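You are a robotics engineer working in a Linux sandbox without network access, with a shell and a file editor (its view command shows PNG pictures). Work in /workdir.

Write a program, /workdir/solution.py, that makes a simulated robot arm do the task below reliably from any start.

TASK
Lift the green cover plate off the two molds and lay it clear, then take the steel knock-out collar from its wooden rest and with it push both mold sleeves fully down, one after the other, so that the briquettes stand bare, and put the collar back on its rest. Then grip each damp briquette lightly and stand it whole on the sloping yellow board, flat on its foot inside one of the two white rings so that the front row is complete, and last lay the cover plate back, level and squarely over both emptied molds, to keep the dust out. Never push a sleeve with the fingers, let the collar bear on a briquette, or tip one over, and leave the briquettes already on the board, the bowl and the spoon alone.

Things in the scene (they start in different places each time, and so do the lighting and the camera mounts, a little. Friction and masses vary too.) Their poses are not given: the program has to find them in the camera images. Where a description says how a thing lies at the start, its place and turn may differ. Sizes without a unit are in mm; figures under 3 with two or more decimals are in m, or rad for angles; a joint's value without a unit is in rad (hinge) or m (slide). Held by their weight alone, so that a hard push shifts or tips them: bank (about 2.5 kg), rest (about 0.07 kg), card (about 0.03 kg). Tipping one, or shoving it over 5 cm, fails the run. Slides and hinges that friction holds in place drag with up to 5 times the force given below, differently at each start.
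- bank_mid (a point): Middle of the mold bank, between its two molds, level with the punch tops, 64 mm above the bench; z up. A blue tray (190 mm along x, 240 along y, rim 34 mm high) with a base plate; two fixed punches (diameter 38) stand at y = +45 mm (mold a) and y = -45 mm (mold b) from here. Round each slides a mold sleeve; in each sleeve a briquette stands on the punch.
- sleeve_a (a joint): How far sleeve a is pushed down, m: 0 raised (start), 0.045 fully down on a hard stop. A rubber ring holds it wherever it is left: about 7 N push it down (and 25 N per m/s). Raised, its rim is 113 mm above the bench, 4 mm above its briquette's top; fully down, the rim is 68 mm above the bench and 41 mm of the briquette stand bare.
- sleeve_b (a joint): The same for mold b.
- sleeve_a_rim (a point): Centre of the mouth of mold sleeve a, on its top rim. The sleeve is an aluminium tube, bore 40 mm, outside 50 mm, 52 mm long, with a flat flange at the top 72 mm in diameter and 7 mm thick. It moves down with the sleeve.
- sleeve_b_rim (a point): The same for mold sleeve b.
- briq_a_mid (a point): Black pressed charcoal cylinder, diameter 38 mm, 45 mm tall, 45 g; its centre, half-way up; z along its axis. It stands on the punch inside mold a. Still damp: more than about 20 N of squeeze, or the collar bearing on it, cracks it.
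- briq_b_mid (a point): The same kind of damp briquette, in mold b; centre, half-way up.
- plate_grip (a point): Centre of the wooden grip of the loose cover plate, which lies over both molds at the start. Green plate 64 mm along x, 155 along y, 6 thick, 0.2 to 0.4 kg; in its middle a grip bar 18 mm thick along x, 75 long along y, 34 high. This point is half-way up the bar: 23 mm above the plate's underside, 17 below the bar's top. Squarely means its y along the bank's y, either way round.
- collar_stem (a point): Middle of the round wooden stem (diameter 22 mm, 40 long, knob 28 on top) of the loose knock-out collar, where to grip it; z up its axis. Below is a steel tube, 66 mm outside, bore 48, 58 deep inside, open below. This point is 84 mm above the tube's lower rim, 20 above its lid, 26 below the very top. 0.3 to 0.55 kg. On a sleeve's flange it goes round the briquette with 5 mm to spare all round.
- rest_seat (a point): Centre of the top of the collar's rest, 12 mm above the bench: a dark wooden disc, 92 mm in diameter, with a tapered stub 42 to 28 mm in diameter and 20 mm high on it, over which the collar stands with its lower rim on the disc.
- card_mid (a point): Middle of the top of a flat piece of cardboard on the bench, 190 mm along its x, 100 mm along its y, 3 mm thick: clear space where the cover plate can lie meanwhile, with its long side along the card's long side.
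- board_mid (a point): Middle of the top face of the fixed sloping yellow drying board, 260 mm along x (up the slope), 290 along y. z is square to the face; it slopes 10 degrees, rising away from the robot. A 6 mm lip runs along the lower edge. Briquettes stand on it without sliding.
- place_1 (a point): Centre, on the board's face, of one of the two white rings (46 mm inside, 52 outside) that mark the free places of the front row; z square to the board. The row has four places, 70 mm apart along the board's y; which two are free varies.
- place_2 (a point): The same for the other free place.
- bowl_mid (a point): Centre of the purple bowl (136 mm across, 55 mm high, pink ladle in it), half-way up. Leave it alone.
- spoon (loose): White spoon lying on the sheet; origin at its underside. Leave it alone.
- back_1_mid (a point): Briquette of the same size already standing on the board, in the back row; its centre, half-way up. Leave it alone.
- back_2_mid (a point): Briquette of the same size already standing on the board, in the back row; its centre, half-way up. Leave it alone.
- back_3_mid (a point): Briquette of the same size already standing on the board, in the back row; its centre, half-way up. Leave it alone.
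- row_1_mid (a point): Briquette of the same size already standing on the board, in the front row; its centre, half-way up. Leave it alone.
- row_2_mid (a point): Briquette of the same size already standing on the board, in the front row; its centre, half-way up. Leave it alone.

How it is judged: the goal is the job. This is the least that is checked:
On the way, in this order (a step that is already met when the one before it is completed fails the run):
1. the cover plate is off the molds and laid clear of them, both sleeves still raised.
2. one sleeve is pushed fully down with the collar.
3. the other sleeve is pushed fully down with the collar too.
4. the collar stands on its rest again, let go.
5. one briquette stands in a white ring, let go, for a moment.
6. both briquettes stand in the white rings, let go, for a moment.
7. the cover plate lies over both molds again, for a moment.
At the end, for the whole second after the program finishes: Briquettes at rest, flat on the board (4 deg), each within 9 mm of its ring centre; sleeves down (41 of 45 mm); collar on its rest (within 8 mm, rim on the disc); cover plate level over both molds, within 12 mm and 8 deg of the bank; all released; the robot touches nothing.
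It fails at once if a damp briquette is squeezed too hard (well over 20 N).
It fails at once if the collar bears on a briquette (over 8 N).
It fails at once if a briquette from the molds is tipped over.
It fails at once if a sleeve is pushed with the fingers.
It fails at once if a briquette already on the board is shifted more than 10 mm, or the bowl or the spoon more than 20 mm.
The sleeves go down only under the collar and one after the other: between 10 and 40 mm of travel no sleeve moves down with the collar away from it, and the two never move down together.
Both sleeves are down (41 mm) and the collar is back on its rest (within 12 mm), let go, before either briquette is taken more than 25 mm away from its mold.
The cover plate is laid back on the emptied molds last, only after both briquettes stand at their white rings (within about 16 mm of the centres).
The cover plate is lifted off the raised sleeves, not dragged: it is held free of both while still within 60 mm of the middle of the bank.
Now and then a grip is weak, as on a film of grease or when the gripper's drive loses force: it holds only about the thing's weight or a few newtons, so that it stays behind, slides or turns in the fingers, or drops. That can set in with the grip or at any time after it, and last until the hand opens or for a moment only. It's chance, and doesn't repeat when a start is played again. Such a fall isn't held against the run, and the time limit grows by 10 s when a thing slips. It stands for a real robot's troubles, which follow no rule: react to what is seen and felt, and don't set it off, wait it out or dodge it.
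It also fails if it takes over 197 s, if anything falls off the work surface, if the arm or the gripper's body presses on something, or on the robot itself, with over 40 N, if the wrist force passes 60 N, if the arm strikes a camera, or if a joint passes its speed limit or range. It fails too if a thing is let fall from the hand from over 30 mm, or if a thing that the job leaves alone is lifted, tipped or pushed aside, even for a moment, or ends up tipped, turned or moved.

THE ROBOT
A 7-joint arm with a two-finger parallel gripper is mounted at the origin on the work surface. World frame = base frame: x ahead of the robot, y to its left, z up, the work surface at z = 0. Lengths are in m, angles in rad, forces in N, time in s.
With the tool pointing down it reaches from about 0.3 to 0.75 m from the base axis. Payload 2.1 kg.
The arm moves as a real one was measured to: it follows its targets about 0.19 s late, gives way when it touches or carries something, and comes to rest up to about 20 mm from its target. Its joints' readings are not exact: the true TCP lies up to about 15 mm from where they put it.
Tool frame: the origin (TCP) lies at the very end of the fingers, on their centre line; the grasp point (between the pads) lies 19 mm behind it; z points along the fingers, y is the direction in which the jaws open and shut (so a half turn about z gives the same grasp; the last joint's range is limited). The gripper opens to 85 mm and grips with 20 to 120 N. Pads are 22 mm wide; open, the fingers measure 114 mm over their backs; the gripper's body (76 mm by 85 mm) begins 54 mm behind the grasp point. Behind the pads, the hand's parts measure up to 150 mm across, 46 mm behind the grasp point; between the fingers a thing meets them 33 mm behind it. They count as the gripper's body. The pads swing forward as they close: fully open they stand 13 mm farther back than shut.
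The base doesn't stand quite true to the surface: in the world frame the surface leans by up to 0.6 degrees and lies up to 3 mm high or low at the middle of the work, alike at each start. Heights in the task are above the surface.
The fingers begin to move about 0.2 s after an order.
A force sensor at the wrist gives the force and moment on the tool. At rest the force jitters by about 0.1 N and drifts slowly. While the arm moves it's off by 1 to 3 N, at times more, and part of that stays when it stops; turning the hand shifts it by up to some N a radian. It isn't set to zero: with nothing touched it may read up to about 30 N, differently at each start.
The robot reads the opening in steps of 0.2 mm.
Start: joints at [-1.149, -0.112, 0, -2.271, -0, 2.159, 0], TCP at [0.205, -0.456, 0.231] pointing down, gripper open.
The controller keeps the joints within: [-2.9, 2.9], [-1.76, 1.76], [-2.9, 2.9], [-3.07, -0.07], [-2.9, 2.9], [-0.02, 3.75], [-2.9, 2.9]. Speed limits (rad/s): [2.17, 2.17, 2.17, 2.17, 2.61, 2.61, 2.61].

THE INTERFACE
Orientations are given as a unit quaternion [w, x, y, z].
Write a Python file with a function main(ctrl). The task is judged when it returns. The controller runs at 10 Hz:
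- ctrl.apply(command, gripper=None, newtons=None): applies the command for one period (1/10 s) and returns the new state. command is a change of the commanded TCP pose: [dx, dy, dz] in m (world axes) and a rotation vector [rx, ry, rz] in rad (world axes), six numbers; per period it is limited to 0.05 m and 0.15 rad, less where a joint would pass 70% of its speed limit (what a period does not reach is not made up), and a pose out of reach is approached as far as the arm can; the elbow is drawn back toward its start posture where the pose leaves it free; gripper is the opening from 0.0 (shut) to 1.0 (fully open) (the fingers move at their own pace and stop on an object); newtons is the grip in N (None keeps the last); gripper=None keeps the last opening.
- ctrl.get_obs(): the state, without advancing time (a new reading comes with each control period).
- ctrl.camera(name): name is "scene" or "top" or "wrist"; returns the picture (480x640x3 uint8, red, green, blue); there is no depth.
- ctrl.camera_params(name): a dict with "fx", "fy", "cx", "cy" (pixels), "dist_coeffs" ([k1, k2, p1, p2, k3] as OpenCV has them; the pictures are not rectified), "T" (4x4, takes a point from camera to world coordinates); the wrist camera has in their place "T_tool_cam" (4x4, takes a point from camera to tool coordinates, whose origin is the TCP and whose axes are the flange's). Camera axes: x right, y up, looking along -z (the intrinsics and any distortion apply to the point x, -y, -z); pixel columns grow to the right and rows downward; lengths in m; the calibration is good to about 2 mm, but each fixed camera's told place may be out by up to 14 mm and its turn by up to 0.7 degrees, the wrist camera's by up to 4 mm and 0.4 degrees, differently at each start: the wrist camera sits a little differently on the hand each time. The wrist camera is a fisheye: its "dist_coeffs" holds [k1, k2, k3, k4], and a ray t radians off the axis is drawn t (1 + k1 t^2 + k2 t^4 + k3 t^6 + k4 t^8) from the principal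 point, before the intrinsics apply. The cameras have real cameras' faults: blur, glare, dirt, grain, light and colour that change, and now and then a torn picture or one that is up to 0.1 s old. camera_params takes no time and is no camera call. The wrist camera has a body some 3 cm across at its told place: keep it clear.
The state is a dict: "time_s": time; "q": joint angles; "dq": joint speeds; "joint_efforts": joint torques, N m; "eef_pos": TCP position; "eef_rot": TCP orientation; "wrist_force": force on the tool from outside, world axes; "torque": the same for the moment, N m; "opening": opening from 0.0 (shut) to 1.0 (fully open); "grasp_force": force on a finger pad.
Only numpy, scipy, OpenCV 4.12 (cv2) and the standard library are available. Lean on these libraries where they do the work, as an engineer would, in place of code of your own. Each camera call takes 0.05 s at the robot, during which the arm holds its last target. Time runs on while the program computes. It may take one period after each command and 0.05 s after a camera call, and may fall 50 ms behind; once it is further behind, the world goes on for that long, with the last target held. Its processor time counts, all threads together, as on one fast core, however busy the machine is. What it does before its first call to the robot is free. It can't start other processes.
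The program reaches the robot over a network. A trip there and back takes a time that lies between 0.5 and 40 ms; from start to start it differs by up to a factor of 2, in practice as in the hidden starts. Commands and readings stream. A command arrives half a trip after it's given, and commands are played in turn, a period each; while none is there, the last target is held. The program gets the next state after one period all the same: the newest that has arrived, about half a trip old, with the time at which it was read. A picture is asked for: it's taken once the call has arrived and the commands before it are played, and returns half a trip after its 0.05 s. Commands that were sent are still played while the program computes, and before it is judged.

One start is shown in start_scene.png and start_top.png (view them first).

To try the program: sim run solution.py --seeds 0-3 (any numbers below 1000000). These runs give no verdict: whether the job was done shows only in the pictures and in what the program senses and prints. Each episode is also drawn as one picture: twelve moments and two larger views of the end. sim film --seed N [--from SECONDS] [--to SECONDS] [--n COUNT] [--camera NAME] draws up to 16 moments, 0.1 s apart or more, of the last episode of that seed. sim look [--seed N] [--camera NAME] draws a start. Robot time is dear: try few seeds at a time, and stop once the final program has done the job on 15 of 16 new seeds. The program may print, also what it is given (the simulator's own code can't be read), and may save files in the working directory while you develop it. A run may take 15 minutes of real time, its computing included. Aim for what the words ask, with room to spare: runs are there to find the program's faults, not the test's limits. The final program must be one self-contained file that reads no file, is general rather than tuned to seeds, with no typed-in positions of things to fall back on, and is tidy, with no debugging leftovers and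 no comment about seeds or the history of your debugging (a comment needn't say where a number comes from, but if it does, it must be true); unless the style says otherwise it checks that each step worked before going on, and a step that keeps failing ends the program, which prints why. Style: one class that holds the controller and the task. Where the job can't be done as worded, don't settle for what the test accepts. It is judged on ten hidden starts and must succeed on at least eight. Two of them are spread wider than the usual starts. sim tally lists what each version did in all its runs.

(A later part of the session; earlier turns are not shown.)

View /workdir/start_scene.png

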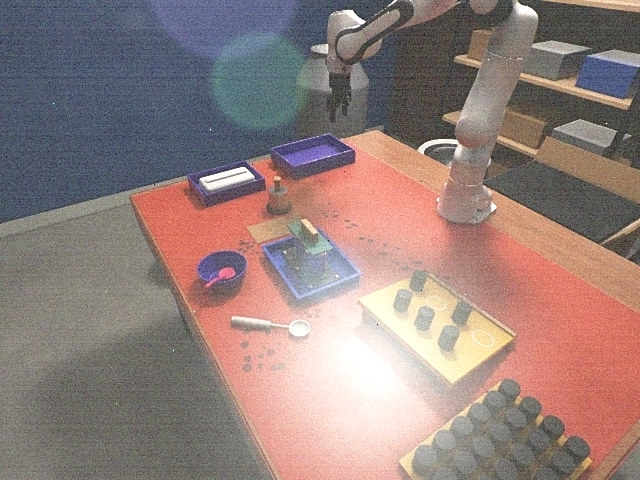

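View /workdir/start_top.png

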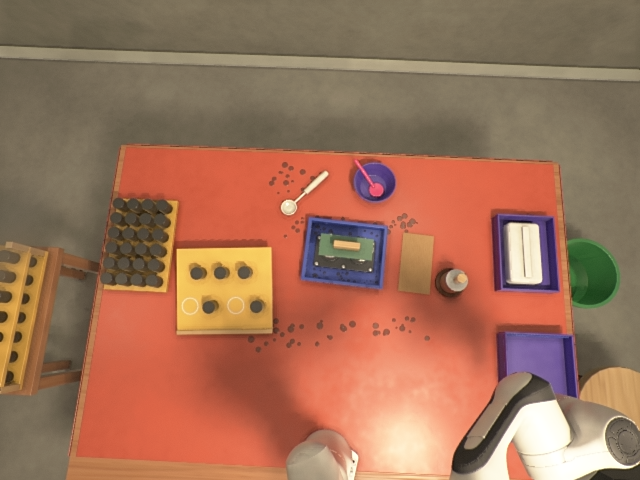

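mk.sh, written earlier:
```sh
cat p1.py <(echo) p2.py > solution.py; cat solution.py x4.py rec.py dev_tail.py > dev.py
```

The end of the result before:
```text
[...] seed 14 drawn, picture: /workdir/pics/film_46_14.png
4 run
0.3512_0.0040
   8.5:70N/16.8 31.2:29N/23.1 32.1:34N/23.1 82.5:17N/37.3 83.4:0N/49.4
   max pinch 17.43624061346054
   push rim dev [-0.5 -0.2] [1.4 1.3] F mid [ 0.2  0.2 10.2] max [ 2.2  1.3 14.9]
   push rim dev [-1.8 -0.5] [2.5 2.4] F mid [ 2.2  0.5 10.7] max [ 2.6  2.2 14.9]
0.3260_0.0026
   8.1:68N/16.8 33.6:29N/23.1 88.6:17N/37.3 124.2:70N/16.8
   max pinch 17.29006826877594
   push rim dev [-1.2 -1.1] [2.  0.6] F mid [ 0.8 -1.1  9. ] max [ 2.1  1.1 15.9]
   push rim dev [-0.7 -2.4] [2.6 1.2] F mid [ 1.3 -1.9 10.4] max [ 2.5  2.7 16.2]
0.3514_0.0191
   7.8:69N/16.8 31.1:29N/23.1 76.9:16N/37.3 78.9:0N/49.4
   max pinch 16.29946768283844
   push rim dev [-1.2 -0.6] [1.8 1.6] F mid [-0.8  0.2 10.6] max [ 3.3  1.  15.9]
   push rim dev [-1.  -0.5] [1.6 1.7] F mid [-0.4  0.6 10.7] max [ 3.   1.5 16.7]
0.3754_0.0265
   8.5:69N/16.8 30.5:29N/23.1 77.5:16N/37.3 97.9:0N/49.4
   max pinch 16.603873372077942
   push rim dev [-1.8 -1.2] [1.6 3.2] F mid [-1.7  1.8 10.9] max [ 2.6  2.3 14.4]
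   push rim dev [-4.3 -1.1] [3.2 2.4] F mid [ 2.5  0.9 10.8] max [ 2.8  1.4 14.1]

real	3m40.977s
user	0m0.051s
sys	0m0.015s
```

```bash
cd /workdir && cat p2.py
```

```bash
cd /workdir && cat p1.py; cat x4.py x5.py mk.sh; sim tally | tail -30
```

```text
# ---------------------------------------------------------------- the things (origins at their feet)

RIM_UP, RIM_DOWN, PUNCH_TOP, STROKE = .113, .068, .064, .045
MOLDS = (.045, -.045)
LID_HEIGHT, REST_HEIGHT = .064, .012
BRIQUETTE_WIDTH, BRIQUETTE_HEIGHT = .038, .045
SLOPE = pose(turn=(0, -np.radians(10), 0))
BOARD_HEIGHT, FRONT_ROW, BACK_ROW = .05, -.045, .055
PLACES, BACK_PLACES = (-.105, -.035, .035, .105), (-.07, 0, .07)

TRAY = slab(.202, .252, .034, BLUE, 0)
CARD = [slab(.19, .1, .003, YELLOW)]
PLATE = [slab(.064, .155, .006, GREEN, 0, solid=True), slab(.018, .075, .04, WOOD, .006, solid=True)]
COLLAR = [disc(.033, LID_HEIGHT, PALE), disc(.014, .11, ANY, .104, solid=True),
          disc(.011, .104, None, LID_HEIGHT, solid=True), disc(.033, LID_HEIGHT, None, 0, solid=True)]
REST = [disc(.046, 0, DARK_WOOD, -REST_HEIGHT)]
BOARD = slab(.26, .29, 0, YELLOW, sides=(0, 1, 3))


def briquette(x=0.0, y=0.0, foot=0.0):
    """A briquette, whose dark top looks a little smaller than it is."""
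    top = foot + BRIQUETTE_HEIGHT
    return [disc(BRIQUETTE_WIDTH / 2 - .0007, top, DARK, x=x, y=y),
            disc(BRIQUETTE_WIDTH / 2, top, None, foot, x=x, y=y, solid=True)]


def ring(x=0.0, y=0.0):
    return [disc(.0215, 0, INSIDE_WHITE, x=x, y=y), disc(.0275, 0, WHITE, x=x, y=y)]


def bank_outline(pushed=(), emptied=()):
    parts = [TRAY]
    for y in MOLDS:
        rim = RIM_DOWN if y in pushed else RIM_UP
        parts.append(disc(.036, rim, PALE, y=y))
        parts.append(disc(.036, rim, None, rim - .007, y=y, solid=True))
        if y not in pushed:
            parts.append(disc(.02, rim, DARK, y=y))
        elif y not in emptied:
            parts += briquette(y=y, foot=PUNCH_TOP)
    return parts


def board_outline(free):
    parts = [BOARD]
    for y in PLACES:
        parts += ring(FRONT_ROW, y) if y in free else briquette(FRONT_ROW, y)
    for y in BACK_PLACES:
        parts += briquette(BACK_ROW, y)
    return parts


# ---------------------------------------------------------------- the arm

PERIOD, FULL_OPENING = .1, .085
LINKS = ((0, .333, 0), (0, 0, -1), (0, .316, 1), (.0825, 0, 1), (-.0825, .384, -1), (0, 0, 1), (.088, 0, 1))
FLANGE, TCP = .107, .2804
# The arm's springs and dry friction, as its joint torques show them. Joints 1 and 3 keep sliding
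# while the elbow drifts, so their friction is left alone.
JOINT_SPRINGS = np.diag([40, 30, 50, 25, 35, 25, 10])
FLANGE_SPRINGS = np.diag([400, 400, 400, 15, 15, 15])
FRICTION = np.array([0, .9, 0, .85, .72, .76, .44])
FRICTION_RAMP = np.array([1.5, 1.5, 1.5, 2, 3, 3, 4]) * 1e-3


def arm_model(joints):
    """Jacobian of the TCP, and the change of the commanded pose that yields given joint torques."""
    frame, axes, origins = np.eye(4), [], []
    for (length, offset, quarter), angle in zip(LINKS, joints):
        frame = frame @ pose((length, 0, 0), (quarter * np.pi / 2, 0, 0)) @ at(z=offset, yaw=angle)
        axes.append(frame[:3, 2])
        origins.append(frame[:3, 3])
    flange, tcp = (np.c_[np.cross(axes, (frame @ at(z=reach))[:3, 3] - origins), axes].T
                   for reach in (FLANGE, TCP))
    return tcp, tcp @ inv(JOINT_SPRINGS + flange.T @ FLANGE_SPRINGS @ flange)


# ---------------------------------------------------------------- the job

TRIES = 4
# Uncertainty of a pose: x, y, z, two tilts and yaw. A search's reach: sideways, in height, in yaw.
ROUGH, WIDE = np.array([.02, .02, .012, .012, .012, .1]), (.03, .015, .05)
CLOSE = np.array([.003, .003, .003, .003, .003, .015])
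STANDING = np.array([.015, .015, .006, .003, .003, 0])
CLEAR = .145                      # the underside of a carried thing passes everything at this height
ACROSS = np.pi / 2                # the hand's yaw for jaws that close along a thing's x
PLATE_GRASP, COLLAR_GRASP, BRIQUETTE_GRASP = .014, LID_HEIGHT + .001, .014    # fingertips above the foot
PUSH_LIMIT = 46.0
WEAK = .3                         # share of the ordered force below which a grip is not trusted
SEEN, CLEARLY_SEEN = .4, .55      # shares of an outline that a fit has found


def hand_over(frame, height, yaw=0.0, x=0.0):
    """Tool pose pointing down at a thing, turned by `yaw` and set off along its own x."""
    return frame @ at(z=height, yaw=yaw) @ at(x=x) @ DOWN


def gap(first, second):
    """Distance between two poses, seen from above."""
    return np.linalg.norm(first[:2, 3] - second[:2, 3])


def require(condition, trouble):
    if not condition:
        raise RuntimeError(trouble)


class BriquetteJob:
    """Holds the controller and does the task."""

    def __init__(self, ctrl):
        self.ctrl = ctrl
        self.lens = {name: ctrl.camera_params(name) for name in ("top", "wrist")}
        self.mount = np.array(self.lens["wrist"]["T_tool_cam"])
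        self.state = ctrl.get_obs()
        self.path = deque([self.tool] * 3, maxlen=3)    # the latest goals; the arm is at the oldest
        self.allowance = np.zeros(6)                    # command's offset for friction and load
        self.elbow_drift = np.zeros(7)
        self.load = None                                # the thing in the hand
        self.fell_at = None                             # where a thing left the fingers
        self.bank = self.card = self.plate = self.collar = self.rest = self.board = None
        self.surveyed_plate = None
        self.flanges = {}                               # by mold, the tool's pose at first touch
        self.briquettes = {}                            # by mold, once out of it
        self.free, self.pushed = [], []

    def say(self, text):
        print(f"{self.state['time_s']:6.1f} s  {text}")

    # ------------------------------------------------------------ sensing

    @property
    def tool(self):
        turn = Rotation.from_quat(self.state["eef_rot"], scalar_first=True).as_rotvec()
        return pose(self.state["eef_pos"], turn)

    @property
    def opening(self):
        return self.state["opening"] * FULL_OPENING

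    @property
    def upward_force(self):
        return self.state["wrist_force"][2]

    def look(self):
        """A wrist view from where the arm stands."""
        self.wait(1)
        pictures = [self.ctrl.camera("wrist") for _ in range(3)]
        self.state = self.ctrl.get_obs()
        return make_view(pictures, self.lens["wrist"], self.mount, self.tool, self.opening, self.load)

    def inspect(self, parts, guess, spread, reach, stands):
        """The best fit of a thing in wrist views, from further stands while it is not clearly seen."""
        views, fits = [], []
        for stand in stands:
            self.travel(stand, within=.004)
            views.append(self.look())
            fits.append(fit(views[-1:], parts, guess, spread, reach))
            if len(views) > 1:
                fits.append(fit(views, parts, guess, spread, reach))
            best = max(fits, key=lambda each: each.support)
            if best.support > CLEARLY_SEEN:
                break
        return best

    def locate(self, name, *inspection):
        found = self.inspect(*inspection)
        require(found.support > SEEN, f"the wrist camera does not show the {name}")
        return found.pose

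    def ground(self, frame):
        """The pose in which a thing would stand on what lies under the given pose."""
        on_board, on_bank = ((inv(base) @ frame)[:2, 3] for base in (self.board, self.bank))
        if BOARD.distance(on_board) < 0:
            base = self.board @ at(*on_board)
        elif PLATE[0].distance(on_bank) < 0:
            base = self.bank @ at(*on_bank, RIM_DOWN if MOLDS[int(on_bank[1] < 0)] in self.pushed else RIM_UP)
        else:
            base = self.bank @ at(*on_bank, .008 * (TRAY.distance(on_bank) < 0))
        return base @ at(yaw=yaw_of(frame) - yaw_of(base))

    def find_fallen(self, name, parts, earlier, others=(), turn=0.0):
        """Look for a thing that left the fingers: where it was taken, and round where it fell."""
        below = self.ground(self.fell_at)
        self.open_to(FULL_OPENING, wait=False)
        views = []
        for yaw in (.6, -.6):
            self.travel(hand_over(at(*below[:2, 3]), .2, yaw, .04), within=.004)
            views.append(self.look())
        spots = [at(x, y) @ below for x, y in product((-.06, 0, .06), repeat=2)]
        guesses = [earlier] + [self.ground(spot) for spot in spots]
        spread = ROUGH * (1, 1, 1, 8, 8, 2) if turn else STANDING
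        found = [fit(views, parts, guess, spread, (.033, .008, turn)) for guess in guesses]
        found = [each for each in found if all(gap(each.pose, other) > .03 for other in others)]
        best = max(found, key=lambda each: each.support, default=None)
        require(best and best.support > CLEARLY_SEEN, f"the {name} is not to be seen upright after its fall")
        self.fell_at = None
        return best.pose

    # ------------------------------------------------------------ moving

    def step(self, goal, gain=.2, pressing=False):
        """One period along a path. The command allows for the arm's friction and its load, and
        takes up what error remains; when `pressing`, the arm is left to act as a spring in z."""
        tool, speeds = self.tool, self.state["dq"]
        jacobian, give = arm_model(self.state["q"])
        to_joints = np.linalg.pinv(jacobian)
        self.elbow_drift += .4 * (speeds - to_joints @ jacobian @ speeds - self.elbow_drift)
        ahead, late = twist_between(tool, goal), twist_between(tool, self.path[0])
        sag = give @ jacobian[2]
        allowance = sag * (self.load.weight if self.load else 0.0)
        if pressing:
            allowance += (sag / sag[2] - np.eye(6)[2]) * min(late[2], 0)
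            ahead[2], late[2] = np.clip(ahead[2], -.005, .005), 0
        sliding = np.clip((to_joints @ ahead + .3 * self.elbow_drift) / FRICTION_RAMP, -1, 1)
        allowance += give @ (.8 * FRICTION * sliding)
        command = twist_between(self.path[-1], goal) + allowance - self.allowance + gain * late
        self.allowance = allowance
        self.path.append(goal)
        self.state = self.ctrl.apply(command, gripper=self.load.order if self.load else None)
        if self.load and not pressing:
            self.check_load()

    def check_load(self):
        """Close further on a load that is no longer felt; stop if the fingers then find nothing."""
        if self.opening < self.load.width - .007:
            name, self.fell_at, self.load = self.load.name, self.load.last_felt, None
            raise RuntimeError(f"the {name} slipped from the fingers")
        if self.state["grasp_force"] > .1:
            self.load.last_felt = self.tool @ self.load.pose
        else:
            self.load.order = 0.0

    def wait(self, periods, **gripper):
        for _ in range(periods):
            self.state = self.ctrl.apply(np.zeros(6), **gripper)

    def move(self, goal, speed=.28, within=None):
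        """Move smoothly to a pose; with `within`, stay on until that close to it."""
        start = self.path[-1]
        twist = twist_between(start, goal)
        distance, angle = np.linalg.norm(twist[:3]), np.linalg.norm(twist[3:])
        count = int(max(distance / speed, angle / .9, np.sqrt(distance) * 2) / PERIOD) + 1
        for share in np.arange(1, count + 1) / count:
            self.step(moved(start, twist * share ** 2 * (3 - 2 * share)), gain=.2 if speed < .1 else .08)
        if within:
            self.settle(within)

    def settle(self, within):
        """Hold the goal until the TCP stays within a distance of it. Returns whether it does."""
        good = 0
        for _ in range(25):
            self.step(self.path[-1])
            error = twist_between(self.tool, self.path[-1])
            near = np.linalg.norm(error[:3]) < within and np.linalg.norm(error[3:]) < .004 + 5 * within
            good = good + 1 if near else 0
            if good == 2:
                return True
        return False

    def travel(self, goal, within=None):
        """Go to a pose, passing over everything unless it is close by."""
        here = self.path[-1]
        height = CLEAR + (self.load.pose[2, 3] if self.load else 0)
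        if gap(here, goal) > .06:
            if here[2, 3] < height - .002:
                self.move(raised(here, height - here[2, 3]))
            if goal[2, 3] < height - .002:
                self.move(raised(goal, height - goal[2, 3]))
        self.move(goal, within=within)

    def touch(self, depth, force=3.0, speed=.014):
        """Advance along the fingers until something is felt. Returns whether it was."""
        start = self.path[-1]
        readings = [self.upward_force] * 2
        for travelled in np.arange(speed * PERIOD, depth, speed * PERIOD):
            self.step(start @ at(z=travelled), gain=.15)
            readings.append(self.upward_force)
            rise = readings[-2:] - np.median(readings[-14:-2])
            if rise.min() > force or rise[1] > 2.5 * force:
                reached = (inv(start) @ self.tool)[2, 3]
                for _ in range(2):
                    self.step(start @ at(z=reached), gain=0)
                return True
        return False

    def lower(self, goal, onto, force=2.5, speed=.014):
        """Come down, by feel, on what should be met at `goal`. Returns how much too high it was met."""
        def remaining():
            return (inv(self.path[-1]) @ goal)[2, 3]

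        self.touch(remaining() - .005, 3.5, .035)
        require(self.touch(remaining() + .022, force, speed), f"{onto} was not felt")
        return remaining()

    # ------------------------------------------------------------ gripping

    def open_to(self, width, wait=True):
        self.wait(1, gripper=width / FULL_OPENING)
        for _ in range(10 * wait):
            if abs(self.opening - width) < .002:
                break
            self.wait(1)

    def grip(self, name, parts, frame, width, weight, newtons, squeeze=None):
        """Close gently to `squeeze` under the thing's width; without it, only until the thing is felt."""
        orders = list(np.arange(self.opening - .005, width + .002, -.005))
        if squeeze is None:
            orders += list(np.arange(width + .001, width - .003, -.00025))
        else:
            orders += [width + .002, width, width - squeeze]
        for order in orders:
            self.wait(1, gripper=order / FULL_OPENING, newtons=newtons)
            if squeeze is None and self.state["grasp_force"] > 2.5:
                break
        self.wait(3)
        require(abs(self.opening - width) < .005, f"the fingers did not close on the {name}")
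        require(self.state["grasp_force"] > WEAK * newtons, f"the grip on the {name} is weak")
        self.load = SimpleNamespace(name=name, parts=parts, pose=inv(self.tool) @ frame, width=width,
                                    weight=weight, newtons=newtons, order=None, last_felt=frame)

    def lift_off(self, height, speed):
        """Lift the held thing a little, and put it back if the grip has weakened meanwhile."""
< truncated lines 324-348 >
..., image, height)
            frame, score = best_cell([contrast(image, part, yaw) for yaw in yaws], yaws, where)
            require(score > .3, f"the top camera does not show the {name}")
            return frame

        yaws = np.radians(np.arange(-81, 91, 9))
        greenness = np.maximum(green - np.maximum(red, blue), -.02)
        plate = find("cover plate", greenness, RIM_UP, PLATE[0], yaws, allowed)
        bank = find("bank", blue - red, TRAY.top, TRAY, [yaw_of(plate)], distance_from(plate) < .04)
        allowed &= distance_from(bank) > .14
        board = find("board", green - blue, BOARD_HEIGHT, BOARD, yaws[np.abs(yaws) < .75], allowed)
        allowed &= distance_from(board) > .18
        card = find("card", green - blue, 0, CARD[0], yaws, allowed)
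        score = (contrast(plan(view, green - red, REST_HEIGHT + LID_HEIGHT), COLLAR[0], border=.012)
                 + contrast(plan(view, red - blue, REST_HEIGHT + COLLAR[1].top), COLLAR[1], border=.01)
                 + contrast(plan(view, -np.log(view.picture[..., 0] + 10) / 3, REST_HEIGHT), REST[0], border=.012))
        self.collar = raised(best_cell([score], [0], allowed)[0], REST_HEIGHT)

        flat = (.01, .01, 0, 0, 0, .1)
        self.bank = fit([view], [TRAY], bank, flat).pose
        self.plate = self.surveyed_plate = fit([view], PLATE, raised(plate, RIM_UP), flat).pose
        self.card = fit([view], CARD, card, flat).pose
        self.board = fit([view], [BOARD], raised(board, BOARD_HEIGHT) @ SLOPE, flat).pose
        brightness = []
        for y in PLACES:
            axis = transform(self.board, np.linspace((FRONT_ROW, y, .03), (FRONT_ROW, y, BRIQUETTE_HEIGHT), 5))
            brightness.append(sample(view.picture, project(view, axis)[None])[..., :2].mean())
        self.free = [PLACES[index] for index in sorted(np.argsort(brightness)[2:])]

    def calibrate(self):
        """Measure the molds, and with them the wrist camera's mount, by turning the hand over them."""
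        self.open_to(FULL_OPENING, wait=False)
        views = []
        for yaw in (1.15, -1.15):
            self.travel(hand_over(self.bank, .18, yaw), within=.003)
            views.append(self.look())
        found = fit(views, bank_outline(), self.bank, ROUGH, WIDE, (.003, .003, .002, .004, .004, .004))
        require(found.support > CLEARLY_SEEN, "the wrist camera does not show the uncovered molds")
        self.bank, self.mount = found.pose, moved(self.mount, found.mount_error)

    def measure_board(self):
        self.open_to(FULL_OPENING, wait=False)
        middle = self.board @ inv(SLOPE) @ at(-.03)
        stands = [hand_over(middle, .15, yaw, x) for yaw, x in ((ACROSS, .05), (0, .03), (ACROSS, -.03))]
        self.board = self.locate("board", board_outline(self.free), self.board, ROUGH, WIDE, stands)

    # ------------------------------------------------------------ the cover plate

    def measure_plate(self, reach):
        self.open_to(.07, wait=False)
        height = max(.095, CLEAR - self.plate[2, 3])
        stands = [hand_over(self.plate, height, yaw, x) for yaw, x in ((-ACROSS, .035), (0, .03), (-ACROSS, .09))]
        self.plate = self.locate("cover plate", PLATE, self.plate, ROUGH, reach, stands)
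        if self.surveyed_plate is not None:
            # The top camera's error, found at the plate, is much the same for everything else.
            shift, self.surveyed_plate = at(*(self.plate - self.surveyed_plate)[:3, 3]), None
            self.bank, self.card, self.collar, self.board = (
                shift @ frame for frame in (self.bank, self.card, self.collar, self.board))

    def take_plate(self, reach):
        if self.fell_at is not None:
            self.plate = self.find_fallen("cover plate", PLATE, self.plate, turn=.25)
        self.measure_plate(reach)
        self.open_to(.04, wait=False)
        grasp = hand_over(self.plate, PLATE_GRASP, -ACROSS)
        self.travel(grasp @ at(z=-.04), within=.003)
        self.move(grasp, speed=.06, within=.002)
        self.grip("cover plate", PLATE, self.plate, width=.018, weight=3.0, newtons=70, squeeze=.005)
        self.lift_off(.015, speed=.04)

    def lay_plate(self, target):
        goal = hand_over(target, PLATE_GRASP, -ACROSS)
        self.travel(raised(goal, .032), within=.002)
        self.lower(goal, "what the cover plate is to lie on")
        self.plate = self.release(.034)
        self.move(raised(self.path[-1], .04))

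    def uncover(self):
        """Lay the plate on the card, a little towards the roomier side, to which it then creeps."""
        def room(side):
            spot = self.card @ at(y=.03 * side)
            return min(TRAY.distance((inv(self.bank) @ spot)[:2, 3]) - .035, gap(spot, self.collar) - .085)

        if not self.load:
            self.take_plate(WIDE)
        self.lay_plate(self.card @ at(y=.007 * max((-1, 1), key=room), z=.003, yaw=ACROSS))

    def cover(self):
        target = self.bank @ at(z=RIM_DOWN)
        if not self.load:
            self.take_plate((.045, .008, .2))
        self.lay_plate(target)
        self.measure_plate((.02, .008, .1))
        error = twist_between(target, self.plate)
        require(gap(target, self.plate) < .008 and abs(error[2]) < .015 and np.linalg.norm(error[3:]) < .08,
                "the cover plate does not lie level and squarely")

    # ------------------------------------------------------------ the collar

    def upright(self, frame):
        """A pose at the same place, with the bank's axes."""
        return at(*(frame - self.bank)[:3, 3]) @ self.bank

    def measure_collar(self):
        self.open_to(.07, wait=False)
        guess = self.upright(self.collar)
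        stands = [hand_over(guess, .145, yaw, x) for yaw, x in ((0, .05), (0, 0), (-.9, .03))]
        self.collar = self.locate("collar", COLLAR, guess, STANDING, (.03, .008, 0), stands)

    def take_collar(self):
        if self.fell_at is not None:
            self.collar = self.find_fallen("collar", COLLAR, self.collar)
        self.measure_collar()
        self.open_to(.042, wait=False)
        self.move(hand_over(self.collar, .123), within=.002)
        too_high = self.lower(hand_over(self.collar, LID_HEIGHT), "the collar's lid")
        require(too_high < .015, "the fingers came down on the collar's knob")
        self.move(self.path[-1] @ at(z=-.0025), within=.001)
        self.collar = raised(self.collar, self.tool[2, 3] - COLLAR_GRASP - self.collar[2, 3])
        if self.rest is None:
            self.rest = self.collar
        # The knob carries the collar; a hard grip would press the finger links on it.
        self.grip("collar", COLLAR, self.collar, width=.022, weight=4.2, newtons=30, squeeze=.0003)
        self.load.pose[1, 3] = 0
        self.move(raised(self.path[-1], .025), speed=.04)

    def aim_collar(self, y):
        """Bring the collar squarely over a mold, as seen from that very place."""
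        for _ in range(3):
            self.travel(hand_over(self.bank @ at(y=y), RIM_UP + COLLAR_GRASP + .012), within=.0015)
            view = self.look()
            bank = fit([view], bank_outline(self.pushed), self.bank, CLOSE, (.006, 0, 0))
            if bank.support > SEEN:
                shift, self.bank = gap(bank.pose, self.bank), bank.pose
                if shift < .004:
                    break
        else:
            raise RuntimeError("the wrist camera does not show the molds steadily")
        view.load = None
        lid = fit([view], COLLAR[:1], view.frame @ self.load.pose, (.004, .004, 0, 0, 0, 0))
        seen_at = (inv(view.frame) @ lid.pose)[0, 3]
        if lid.support > CLEARLY_SEEN and abs(seen_at - self.load.pose[0, 3]) > .0025:
            self.say("the collar has shifted in the fingers")
            self.load.pose[0, 3] = seen_at
        self.move(hand_over(self.bank @ at(y=y), RIM_UP + COLLAR_GRASP + .009, 0, -self.load.pose[0, 3]))
        require(self.settle(.001) or self.settle(.0015), "the arm does not settle over the mold")

    def push_sleeve(self, y):
        if not self.load:
            self.take_collar()
        self.aim_collar(y)
        above, unloaded = self.path[-1], self.upward_force
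        require(self.touch(.07), "the sleeve's flange was not felt")
        start, ordered, depths = self.path[-1], 0.0, [0.0]
        first_touch = self.flanges.setdefault(y, start)
        while ordered < .17:
            ordered += .003 if depths[-1] < STROKE - .014 else .0015
            self.step(start @ at(z=ordered), gain=.15, pressing=True)
            depths.append((inv(first_touch) @ self.tool)[2, 3])
            on_stop = len(depths) > 4 and depths[-4] + .001 > depths[-1] > STROKE - .002
            if on_stop or self.upward_force - unloaded > PUSH_LIMIT:
                break
        reached = (inv(start) @ self.tool)[2, 3]
        for ordered in np.linspace(ordered, reached, 8):
            self.step(start @ at(z=ordered), gain=.1, pressing=True)
        self.move(start @ at(z=reached - .004), speed=.02, within=.0015)
        self.move(above, speed=.035)
        require(depths[-1] > STROKE - .002, f"the sleeve went down only {depths[-1] * 1000:.0f} mm")
        self.pushed.append(y)

    def return_collar(self):
        if not self.load:
            self.take_collar()
        self.travel(hand_over(self.rest, COLLAR_GRASP + .035, 0, .07), within=.003)
        rest = fit([self.look()], REST, self.rest, (.005, .005, .002, 0, 0, 0), (.015, 0, 0))
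        if rest.support > .7:
            self.rest = at(*(rest.pose - self.rest)[:2, 3]) @ self.rest
        goal = self.rest @ inv(self.load.pose)
        self.move(raised(goal, .03), within=.0015)
        too_high = self.lower(goal, "the collar's rest")
        require(too_high < .007, "the collar did not go down over its rest's stub")
        self.collar = self.release(.026)
        for width in (.045, .056):
            # The fingertips go down to the lid first, or the knob stays hooked on a pad.
            self.touch(.008, 2.0)
            self.open_to(width)
            self.move(raised(self.path[-1], .002), within=.002)
            before = self.upward_force
            self.move(raised(self.path[-1], .006), speed=.03, within=.002)
            if self.upward_force > before - 2.5:
                break
        self.move(raised(goal, .06), speed=.09)
        self.measure_collar()
        require(gap(self.collar, self.rest) < .007, "the collar does not stand on its rest")

    # ------------------------------------------------------------ the briquettes

    def standing_briquettes(self):
        taken = [at(FRONT_ROW, y) for y in PLACES if y not in self.free] + [at(BACK_ROW, y) for y in BACK_PLACES]
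        return [self.board @ spot for spot in taken]

    def take_briquette(self, y):
        self.open_to(.056, wait=False)
        in_mold = y not in self.briquettes
        frame = self.briquettes.get(y, self.bank @ at(y=y, z=PUNCH_TOP))
        if self.fell_at is not None:
            waiting = [self.bank @ at(y=other) for other in MOLDS if other not in self.briquettes]
            frame = self.find_fallen("briquette", briquette(), frame, self.standing_briquettes() + waiting)
            self.open_to(.056, wait=False)
        stands = [hand_over(frame, .08, ACROSS, x) for x in (.04, -.01, .09)]
        if in_mold:
            outline = bank_outline(self.pushed, self.briquettes)
            self.bank = self.locate("molds", outline, self.bank, 2 * CLOSE, (.009, 0, 0), stands)
            frame = self.bank @ at(y=y, z=PUNCH_TOP)
        else:
            frame = self.locate("briquette", briquette(), frame, STANDING * (1, 1, .3, 1, 1, 1), (.012, 0, 0), stands)
        grasp = hand_over(frame, BRIQUETTE_GRASP, ACROSS)
        self.travel(grasp @ at(z=-.043), within=.003)
        self.move(grasp, speed=.05, within=.001)
        self.grip("briquette", briquette(), frame, width=BRIQUETTE_WIDTH, weight=.45, newtons=20)
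        self.load.pose[1, 3] = 0
        self.briquettes[y] = frame
        self.lift_off(.008, speed=.02)

    def stand_briquette(self, y, place):
        if not self.load:
            self.take_briquette(y)
        spot = at(FRONT_ROW, place)
        self.travel(hand_over(self.board @ spot, .075, ACROSS, .02), within=.004)
        board = fit([self.look()], board_outline(self.free), self.board, CLOSE, (.006, 0, 0))
        if board.support > SEEN:
            self.board = board.pose
        goal = hand_over(self.board @ spot, BRIQUETTE_GRASP, ACROSS, -self.load.pose[0, 3])
        self.move(goal @ at(z=-.035), within=.0015)
        too_high = self.lower(goal, "the board", 1.8, .009)
        self.release(.056)
        ring_pose = self.briquettes[y] = self.board @ spot
        self.move(self.path[-1] @ at(z=-.045), speed=.07)
        stands = [hand_over(ring_pose, .1, yaw, x) for yaw, x in ((ACROSS, .055), (.6, .055))]
        found = self.inspect(briquette(), ring_pose, (.006, .006, .002, 0, 0, 0), (.018, 0, 0), stands)
        if found.support > CLEARLY_SEEN:
            self.briquettes[y] = found.pose
            miss = gap(found.pose, ring_pose)
            require(miss < .005, f"the briquette stands {miss * 1000:.0f} mm from the middle of its ring")
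        else:
            require(abs(too_high) < .006, "the briquette is not seen in its ring, nor was it felt to stand flat")
            self.say("the briquette is hard to see, but was felt to stand on its foot")
        self.free.remove(place)

    # ------------------------------------------------------------ the whole job

    def attempt(self, name, action, *arguments):
        """Do a step; after a failure get the hand clear, and try again."""
        for earlier_tries in range(TRIES):
            try:
                if earlier_tries:
                    self.back_off()
                action(*arguments)
            except RuntimeError as trouble:
                self.say(f"{name}: {trouble}")
            else:
                self.say(f"{name}: done")
                return
        raise RuntimeError(f"'{name}' failed {TRIES} times")

    def back_off(self):
        if not self.load:
            self.open_to(max(self.opening, .056))
        self.move(self.path[-1] @ at(z=-.05), speed=.08)

    def run(self):
        self.attempt("survey", self.survey)
        self.attempt("lay the cover plate aside", self.uncover)
        self.attempt("measure the molds", self.calibrate)
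        for name, y in zip("ab", MOLDS):
            self.attempt(f"push sleeve {name}", self.push_sleeve, y)
        self.attempt("return the collar", self.return_collar)
        self.attempt("measure the board", self.measure_board)
        for name, y, place in zip("ab", MOLDS, self.free[::-1]):
            self.attempt(f"stand briquette {name} on the board", self.stand_briquette, y, place)
        self.attempt("lay the cover plate back", self.cover)


def main(ctrl):
    try:
        BriquetteJob(ctrl).run()
    except RuntimeError as trouble:
        print(f"Stopped: {trouble}")
```

```text
"""Knock two damp briquettes out of their molds and stand them on the drying board.

The top camera finds every thing roughly. The wrist camera then measures it, by fitting its known
outline to the pictures, in the frame of the arm's own readings close to where the hand will work,
so that the readings' errors cancel. Heights are found by touch.
"""
from collections import deque
from itertools import product
from types import SimpleNamespace

import cv2
import numpy as np
from scipy.optimize import least_squares
from scipy.spatial.transform import Rotation

# ---------------------------------------------------------------- poses (4x4 matrices)


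def pose(position=(0, 0, 0), turn=(0, 0, 0)):
    """Pose from a position and a rotation vector."""
    result = np.eye(4)
    result[:3, :3] = cv2.Rodrigues(np.array(turn, float))[0]
    result[:3, 3] = position
    return result


def at(x=0.0, y=0.0, z=0.0, yaw=0.0):
    return pose((x, y, z), (0, 0, yaw))


def moved(start, twist):
    """The pose shifted, and turned about its own origin, by a twist in world axes."""
    result = pose(start[:3, 3] + twist[:3], twist[3:])
    result[:3, :3] = result[:3, :3] @ start[:3, :3]
    return result


def twist_between(start, end):
    turn = Rotation.from_matrix(end[:3, :3] @ start[:3, :3].T).as_rotvec()
    return np.r_[end[:3, 3] - start[:3, 3], turn]


def transform(frame, points):
    return points @ frame[:3, :3].T + frame[:3, 3]


def yaw_of(frame):
    return np.arctan2(frame[1, 0], frame[0, 0])


def raised(frame, height):
    return at(z=height) @ frame


inv = np.linalg.inv
DOWN = pose(turn=(np.pi, 0, 0))

# ---------------------------------------------------------------- outlines of the things

# How the colour (red, green, blue) changes when an edge is crossed outwards.
ANY, DARK, PALE = (0, 0, 0), (.58, .58, .58), (0, -.5, -.85)
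BLUE, GREEN, YELLOW = (.7, 0, -.7), (.65, -.72, .2), (.1, -.95, .25)
WOOD, DARK_WOOD = (-.9, 0, .4), (.85, -.4, -.3)
WHITE, INSIDE_WHITE = (0, 0, -1), (0, 0, 1)


def disc(radius, top, colour, bottom=None, x=0.0, y=0.0, solid=False):
    """Round upright prism. Where its side shows, its edge lies at `bottom`."""
    angle = np.linspace(0, 2 * np.pi, int(16 + 700 * radius), endpoint=False)
    normals = np.c_[np.cos(angle), np.sin(angle)]
    return SimpleNamespace(
        points=radius * normals + (x, y), normals=normals, colour=colour, solid=solid,
        top=top, bottom=top if bottom is None else bottom,
        distance=lambda p: np.linalg.norm(p - (x, y), axis=-1) - radius)


def slab(length, width, top, colour, bottom=None, solid=False, sides=(0, 1, 2, 3)):
    """Rectangular upright prism, with edges on the given sides (+x, +y, -x, -y)."""
    half = np.array([length, width]) / 2
    points, normals = [], []
    for normal in np.array([(1, 0), (0, 1), (-1, 0), (0, -1)])[list(sides)]:
        along = normal[::-1] * half
        share = np.linspace(-.85, .85, int(3 + 200 * np.abs(along).sum()))
        points += [normal * half + s * along for s in share]
        normals += [normal] * len(share)
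    return SimpleNamespace(
        points=np.array(points), normals=np.array(normals), colour=colour, solid=solid,
        top=top, bottom=top if bottom is None else bottom,
        distance=lambda p: (np.abs(p) - half).max(axis=-1))


def hidden(points, eye, parts):
    """Which points lie behind one of the solid parts, seen from an eye above them."""
    result = np.zeros(len(points), bool)
    for part in parts:
        if part.solid:
            for level in np.linspace(part.bottom, part.top, 4):
                share = (level - points[:, 2:]) / (eye[2] - points[:, 2:])
                crossing = (points + share * (eye - points))[:, :2]
                result |= (level > points[:, 2] + .003) & (part.distance(crossing) < .002)
    return result


# ---------------------------------------------------------------- fitting outlines to pictures


def make_view(pictures, params, mount, frame, opening=None, load=None):
    """A camera's median picture, as colour gradients, with the camera's model and pose."""
    picture = cv2.GaussianBlur(np.median(pictures, axis=0).astype(np.float32), (0, 0), .7)
    stretched = cv2.GaussianBlur(-135 * np.log(1 - picture / 275), (0, 0), .9)    # brings out edges in glare
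    return SimpleNamespace(
        picture=picture, frame=frame, mount=mount, opening=opening, load=load,
        gradient=[cv2.Sobel(stretched, -1, *order, scale=1 / 8) for order in ((1, 0), (0, 1))],
        matrix=np.array([[params["fx"], 0, params["cx"]], [0, params["fy"], params["cy"]], [0, 0, 1]]),
        distortion=np.array(params["dist_coeffs"], float))


def project(view, points, mount_error=np.zeros(6)):
    """Pixels of world points."""
    local = transform(inv(view.frame @ moved(view.mount, mount_error) @ DOWN), points)
    lens = cv2.fisheye if len(view.distortion) == 4 else cv2
    return lens.projectPoints(local[:, None], np.zeros(3), np.zeros(3), view.matrix, view.distortion)[0][:, 0]


def sample(image, pixels):
    return cv2.remap(image, pixels.astype(np.float32), None, cv2.INTER_LINEAR)


def behind_hand(view, points):
    """Which world points the fingers, the hand or its load hide from the wrist camera."""
    if view.opening is None:
        return np.zeros(len(points), bool)
    eye, local = view.mount[:3, 3], transform(inv(view.frame), points)
    share = (-.011 - eye[0]) / np.maximum(local[:, :1] - eye[0], 1e-6)
    _, y, z = (eye + share * (local - eye)).T
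    result = (share[:, 0] < 1) & (z < -.008) & ((np.abs(y) > view.opening / 2 - .008) | (z < -.06))
    if view.load:
        to_load = inv(view.load.pose)
        result |= hidden(transform(to_load, local), transform(to_load, eye), view.load.parts)
    return result


def visible_edges(view, parts, frame, mount_error=np.zeros(6)):
    """Edge points of a thing that a view can show: own coordinates, pixels, image normals, colours."""
    eye = transform(inv(frame) @ view.frame, view.mount[:3, 3])
    points, tangents, colours = [], [], []
    for part in parts:
        if part.colour is not None:
            facing = ((eye[:2] - part.points) * part.normals).sum(axis=1) > 0
            own = np.c_[part.points, np.where(facing, part.bottom, part.top)]
            shown = ~hidden(own, eye, [other for other in parts if other is not part])
            points.append(own[shown])
            tangents.append(np.cross((0, 0, 1), np.c_[part.normals, 0 * facing])[shown])
            colours.append(np.tile(part.colour, (shown.sum(), 1)))
    points, tangents, colours = map(np.concatenate, (points, tangents, colours))
    world = transform(frame, points)
    pixels = project(view, world, mount_error)
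    along = project(view, transform(frame, points + 1e-4 * tangents), mount_error) - pixels
    normals = np.c_[-along[:, 1], along[:, 0]] / np.linalg.norm(along, axis=1)[:, None]
    inside = ((pixels > 12) & (pixels < np.array(view.picture.shape[1::-1]) - 12)).all(axis=1)
    keep = inside & ~behind_hand(view, world)
    return SimpleNamespace(view=view, points=points[keep], pixels=pixels[keep],
                           normals=normals[keep], colours=colours[keep])


def edge_strength(edges, pixels):
    """How strongly the expected colour change shows at pixels (edge point, candidate, 2)."""
    change = sum(sample(edges.view.gradient[axis], pixels) * edges.normals[:, None, axis:axis + 1].astype("f4")
                 for axis in (0, 1))
    strength = np.einsum("ijk,ik->ij", change, edges.colours.astype("f4"))
    unsigned = ~edges.colours.any(axis=1)
    strength[unsigned] = np.linalg.norm(change[unsigned], axis=2)
    return np.maximum(strength, 0)


def search(views, parts, guess, reach):
    """The pose within `reach` (sideways, in height, in yaw) of the guess that shows most edges."""
    def steps(limit, step):
        return np.arange(-int(limit / step), int(limit / step) + 1) * step

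    across = np.array(list(product(steps(reach[0], .003), repeat=2)))
    layers = list(product(steps(reach[1], .007), steps(reach[2], .04)))
    score = np.zeros((len(layers), len(across)))
    for view in views:
        edges = visible_edges(view, parts, guess)
        if len(edges.points):
            points = edges.points
            slopes = np.stack([project(view, transform(guess, points) + 1e-3 * axis) - edges.pixels
                               for axis in np.eye(3)[:2]], axis=1) * 1e3
            shifts = (across @ slopes).astype("f4")
            for row, (height, yaw) in enumerate(layers):
                centre = project(view, transform(raised(guess, height) @ at(yaw=yaw), points))
                strength = edge_strength(edges, centre[:, None].astype("f4") + shifts)
                score[row] += (strength / (strength + 6)).sum(axis=0)
    row, column = np.unravel_index(score.argmax(), score.shape)
    return at(*across[column], layers[row][0]) @ guess @ at(yaw=layers[row][1])


def match_edges(edges, span, expected=0.0):
    """Offset along each normal, in pixels, to the strongest edge near the expected one; and a weight."""
    steps = np.arange(-span, span + .01, .25)
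    offsets = np.zeros((len(edges.pixels), 1)) + np.reshape(expected, (-1, 1)) + steps
    strength = edge_strength(edges, edges.pixels[:, None] + offsets[..., None] * edges.normals[:, None])
    peak = np.zeros_like(strength)
    crest = (strength[:, 1:-1] >= strength[:, :-2]) & (strength[:, 1:-1] > strength[:, 2:])
    peak[:, 1:-1] = strength[:, 1:-1] * crest
    best = np.arange(len(peak)), (peak * np.exp(-.5 * (steps / span) ** 2)).argmax(axis=1)
    return offsets[best], peak[best] ** 2 / (peak[best] ** 2 + 2.5 ** 2)


def fit(views, parts, guess, spread, reach=None, mount_spread=np.zeros(6)):
    """Fit a thing's outline to the views. `spread` is the guess's uncertainty, as a twist.

    Bright things look swollen in a blurred picture, so each colour's swelling (in pixels) is
    estimated along with the pose; with `mount_spread`, so is the error of the camera's mount.
    The result's `support` is the share of the visible outline found where the fit puts it.
    """
    palette = np.unique([part.colour for part in parts if part.colour is not None], axis=0)
    scale = np.r_[spread, mount_spread, np.full(len(palette), .8)]
    free = scale > 0

    def unpack(values):
        full = np.zeros(len(scale))
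        full[free] = values * scale[free]
        return moved(guess, full[:6]), full[6:12], full[12:]

    def matches(values, span):
        frame, mount_error, swelling = unpack(values)
        for view in views:
            edges = visible_edges(view, parts, frame, mount_error)
            if len(edges.points):
                kind = (edges.colours[:, None] == palette).all(axis=2).argmax(axis=1)
                offset, weight = match_edges(edges, span, swelling[kind])
                yield edges, kind, offset, weight, np.abs(offset - swelling[kind])

    def residuals(values, targets):
        frame, mount_error, swelling = unpack(values)
        result = [values]
        for edges, kind, offset, weight in targets:
            shift = project(edges.view, transform(frame, edges.points), mount_error) - edges.pixels
            result.append(weight * ((shift * edges.normals).sum(axis=1) + swelling[kind] - offset))
        return np.concatenate(result)

    start = guess if reach is None else search(views, parts, guess, reach)
    values = np.r_[twist_between(guess, start), np.zeros(len(scale) - 6)][free] / scale[free]
    for span in (6, 4, 3, 2.5):
        targets = [(edges, kind, offset, .7 * weight / (1 + (1.5 * miss / span) ** 2))
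                   for edges, kind, offset, weight, miss in matches(values, span)]
        values = least_squares(residuals, values, args=(targets,), method="lm", max_nfev=1).x
    agreement = [(miss < 1.5) * weight for *_, weight, miss in matches(values, 3)]
    frame, mount_error, _ = unpack(values)
    return SimpleNamespace(pose=frame, mount_error=mount_error,
                           support=np.concatenate(agreement).mean() if agreement else 0.0)


# ---------------------------------------------------------------- rough search from above

CELL = .006
GRID = np.stack(np.meshgrid(np.arange(.1, .95, CELL), np.arange(-.72, .72, CELL), indexing="ij"), axis=-1)


def plan(view, image, height):
    """An image from a fixed camera, redrawn on the grid as if all of it lay at one height."""
    to_camera = inv(view.frame @ view.mount @ DOWN)[:3]
    to_world = np.array([[0, CELL, GRID[0, 0, 0]], [CELL, 0, GRID[0, 0, 1]], [0, 0, height], [0, 0, 1]])
    return cv2.warpPerspective(
        cv2.undistort(image, view.matrix, view.distortion), view.matrix @ to_camera @ to_world,
        GRID.shape[1::-1], flags=cv2.INTER_LINEAR | cv2.WARP_INVERSE_MAP, borderMode=cv2.BORDER_REPLICATE)


def contrast(image, part, yaw=0.0, border=.018):
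    """Normalised contrast between the inside of a part's outline and its surround, at each cell."""
    size = int((np.linalg.norm(part.points, axis=1).max() * 1.1 + border) / CELL) + 1
    cells = np.moveaxis(np.mgrid[-size:size + 1, -size:size + 1], 0, -1) * CELL
    distance = part.distance(cells @ at(yaw=yaw)[:2, :2])
    inner, outer = (distance < 0) & (distance > -1.5 * border), (distance >= 0) & (distance < border)
    inner, outer = inner / inner.sum() / 2, outer / outer.sum() / 2
    variance = cv2.filter2D(image ** 2, -1, inner + outer) - cv2.filter2D(image, -1, inner + outer) ** 2
    return cv2.filter2D(image, -1, inner - outer) / np.sqrt(np.maximum(variance, 0) + 1e-4)


def best_cell(scores, yaws, allowed):
    """Pose on the bench and score of the best allowed cell in a stack of score maps."""
    scores = np.where(allowed, scores, -np.inf)
    layer, row, column = np.unravel_index(scores.argmax(), scores.shape)
    return at(*GRID[row, column], yaw=yaws[layer]), scores.max()


def distance_from(frame):
    return np.linalg.norm(GRID - frame[:2, 3], axis=-1)


_lower0=BriquetteJob.lower
def _lower(self,goal,onto,*a):
    r=_lower0(self,goal,onto,*a);print('   lower',onto,'%.1f'%(r*1e3),'gf %.1f'%self.state['grasp_force']);return r
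BriquetteJob.lower=_lower

_step1=BriquetteJob.step; _grip1=BriquetteJob.grip
G=dict(n=0,left=0,done=set())
def _grip(self,name,*a,**k):
    _grip1(self,name,*a,**k);G['start']=self.tool;G[name]=G.get(name,0)+1
def _step(self,goal,gain=.2,pressing=False):
    plan={'0.3512':'A','0.3260':'B','0.3514':'C','0.3754':'D'}['%.4f'%self.lens['top']['T'][0,3]]
    if self.load and not G['left']:
        n=self.load.name;d=gap(self.tool,G['start']);up=self.tool[2,3]-G['start'][2,3];late=len(self.pushed)==2
        ev={'A':[('b',n=='briquette' and up>.007,14)],'B':[],
            'C':[('b',n=='briquette' and d>.1,6)],
            'D':[('b',n=='briquette' and G[n]==2 and d>.3,6),('p',n=='cover plate' and late and up>.002,4)]}[plan]
        for k,c,m in ev:
            if c and k not in G['done']: G['done'].add(k);G['left']=m;self.say('INJECT '+n)
    if G['left']:
        G['left']-=1
        if self.load:
            c=self.ctrl;ap=c.apply;w=(self.load.width+.012)/.085
            c.apply=lambda cmd,gripper=None,newtons=None:ap(cmd,w if G['left'] else 0.,newtons)
            try:_step1(self,goal,gain,pressing)
            finally:del c.apply
            return
    if plan in 'AB' and pressing and G.get('hard')!=len(self.pushed) and (inv(self.flanges[MOLDS[len(self.pushed)]])@self.tool)[2,3]>.044:
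        G['hard']=len(self.pushed);f0=self.state['wrist_force']
        for k in list(range(14))+list(range(14,-1,-1)):
            if self.pushed: self.load.order=(.026 if k<12 and not G.get('re') else .0217)/.085;G['re']=G.get('re') or k==12
            _step1(self,goal@at(z=.003*k),.15,True)
            if k%3==2:print('   hard',(twist_between(goal,self.tool)*1e3).round(1),(self.state['wrist_force']-f0).round(1),'%.1f %.1f'%(self.opening*1e3,self.state['grasp_force']))
    _step1(self,goal,gain,pressing)
BriquetteJob.step=_step;BriquetteJob.grip=_grip
cat p1.py <(echo) p2.py > solution.py; cat solution.py x4.py rec.py dev_tail.py > dev.py
version 1, e0.py: 1 runs, on seeds 0; peak wrist force 2 N, highest fall 0 mm, largest shift of a thing to be left alone 0 mm
version 2, e1.py: 16 runs, on seeds 0-15; peak wrist force 0 N, highest fall 0 mm, largest shift of a thing to be left alone 0 mm
version 3, e2.py: 3 runs, on seeds 0,6,9; peak wrist force 30 N, highest fall 0 mm, largest shift of a thing to be left alone 0 mm
version 4, e3.py: 2 runs, on seeds 1-2; peak wrist force 1 N, highest fall 0 mm, largest shift of a thing to be left alone 0 mm
version 5, dev.py: 1 runs, on seeds 6; peak wrist force 16 N, highest fall 6 mm, largest shift of a thing to be left alone 0 mm
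version 6, e4.py: 1 runs, on seeds 6; peak wrist force 26 N, highest fall 0 mm, largest shift of a thing to be left alone 0 mm
version 7, dev.py: 4 runs, on seeds 0,6,8-9; peak wrist force 19 N, highest fall 0 mm, largest shift of a thing to be left alone 0 mm
version 8, e5.py: 2 runs, on seeds 0-1; peak wrist force 2 N, highest fall 0 mm, largest shift of a thing to be left alone 0 mm
version 9, e6.py: 4 runs, on seeds 0,10-11,13; peak wrist force 20 N, highest fall 0 mm, largest shift of a thing to be left alone 0 mm
version 10, dev.py: 4 runs, on seeds 1-4; peak wrist force 19 N, highest fall 0 mm, largest shift of a thing to be left alone 0 mm
version 11, e7.py: 4 runs, on seeds 5,7,12,14; peak wrist force 37 N, highest fall 110 mm, largest shift of a thing to be left alone 7 mm
version 12, e7.py: 4 runs, on seeds 5,7,12,14; peak wrist force 34 N, highest fall 66 mm, largest shift of a thing to be left alone 0 mm
The program as it stands hasn't run.
```

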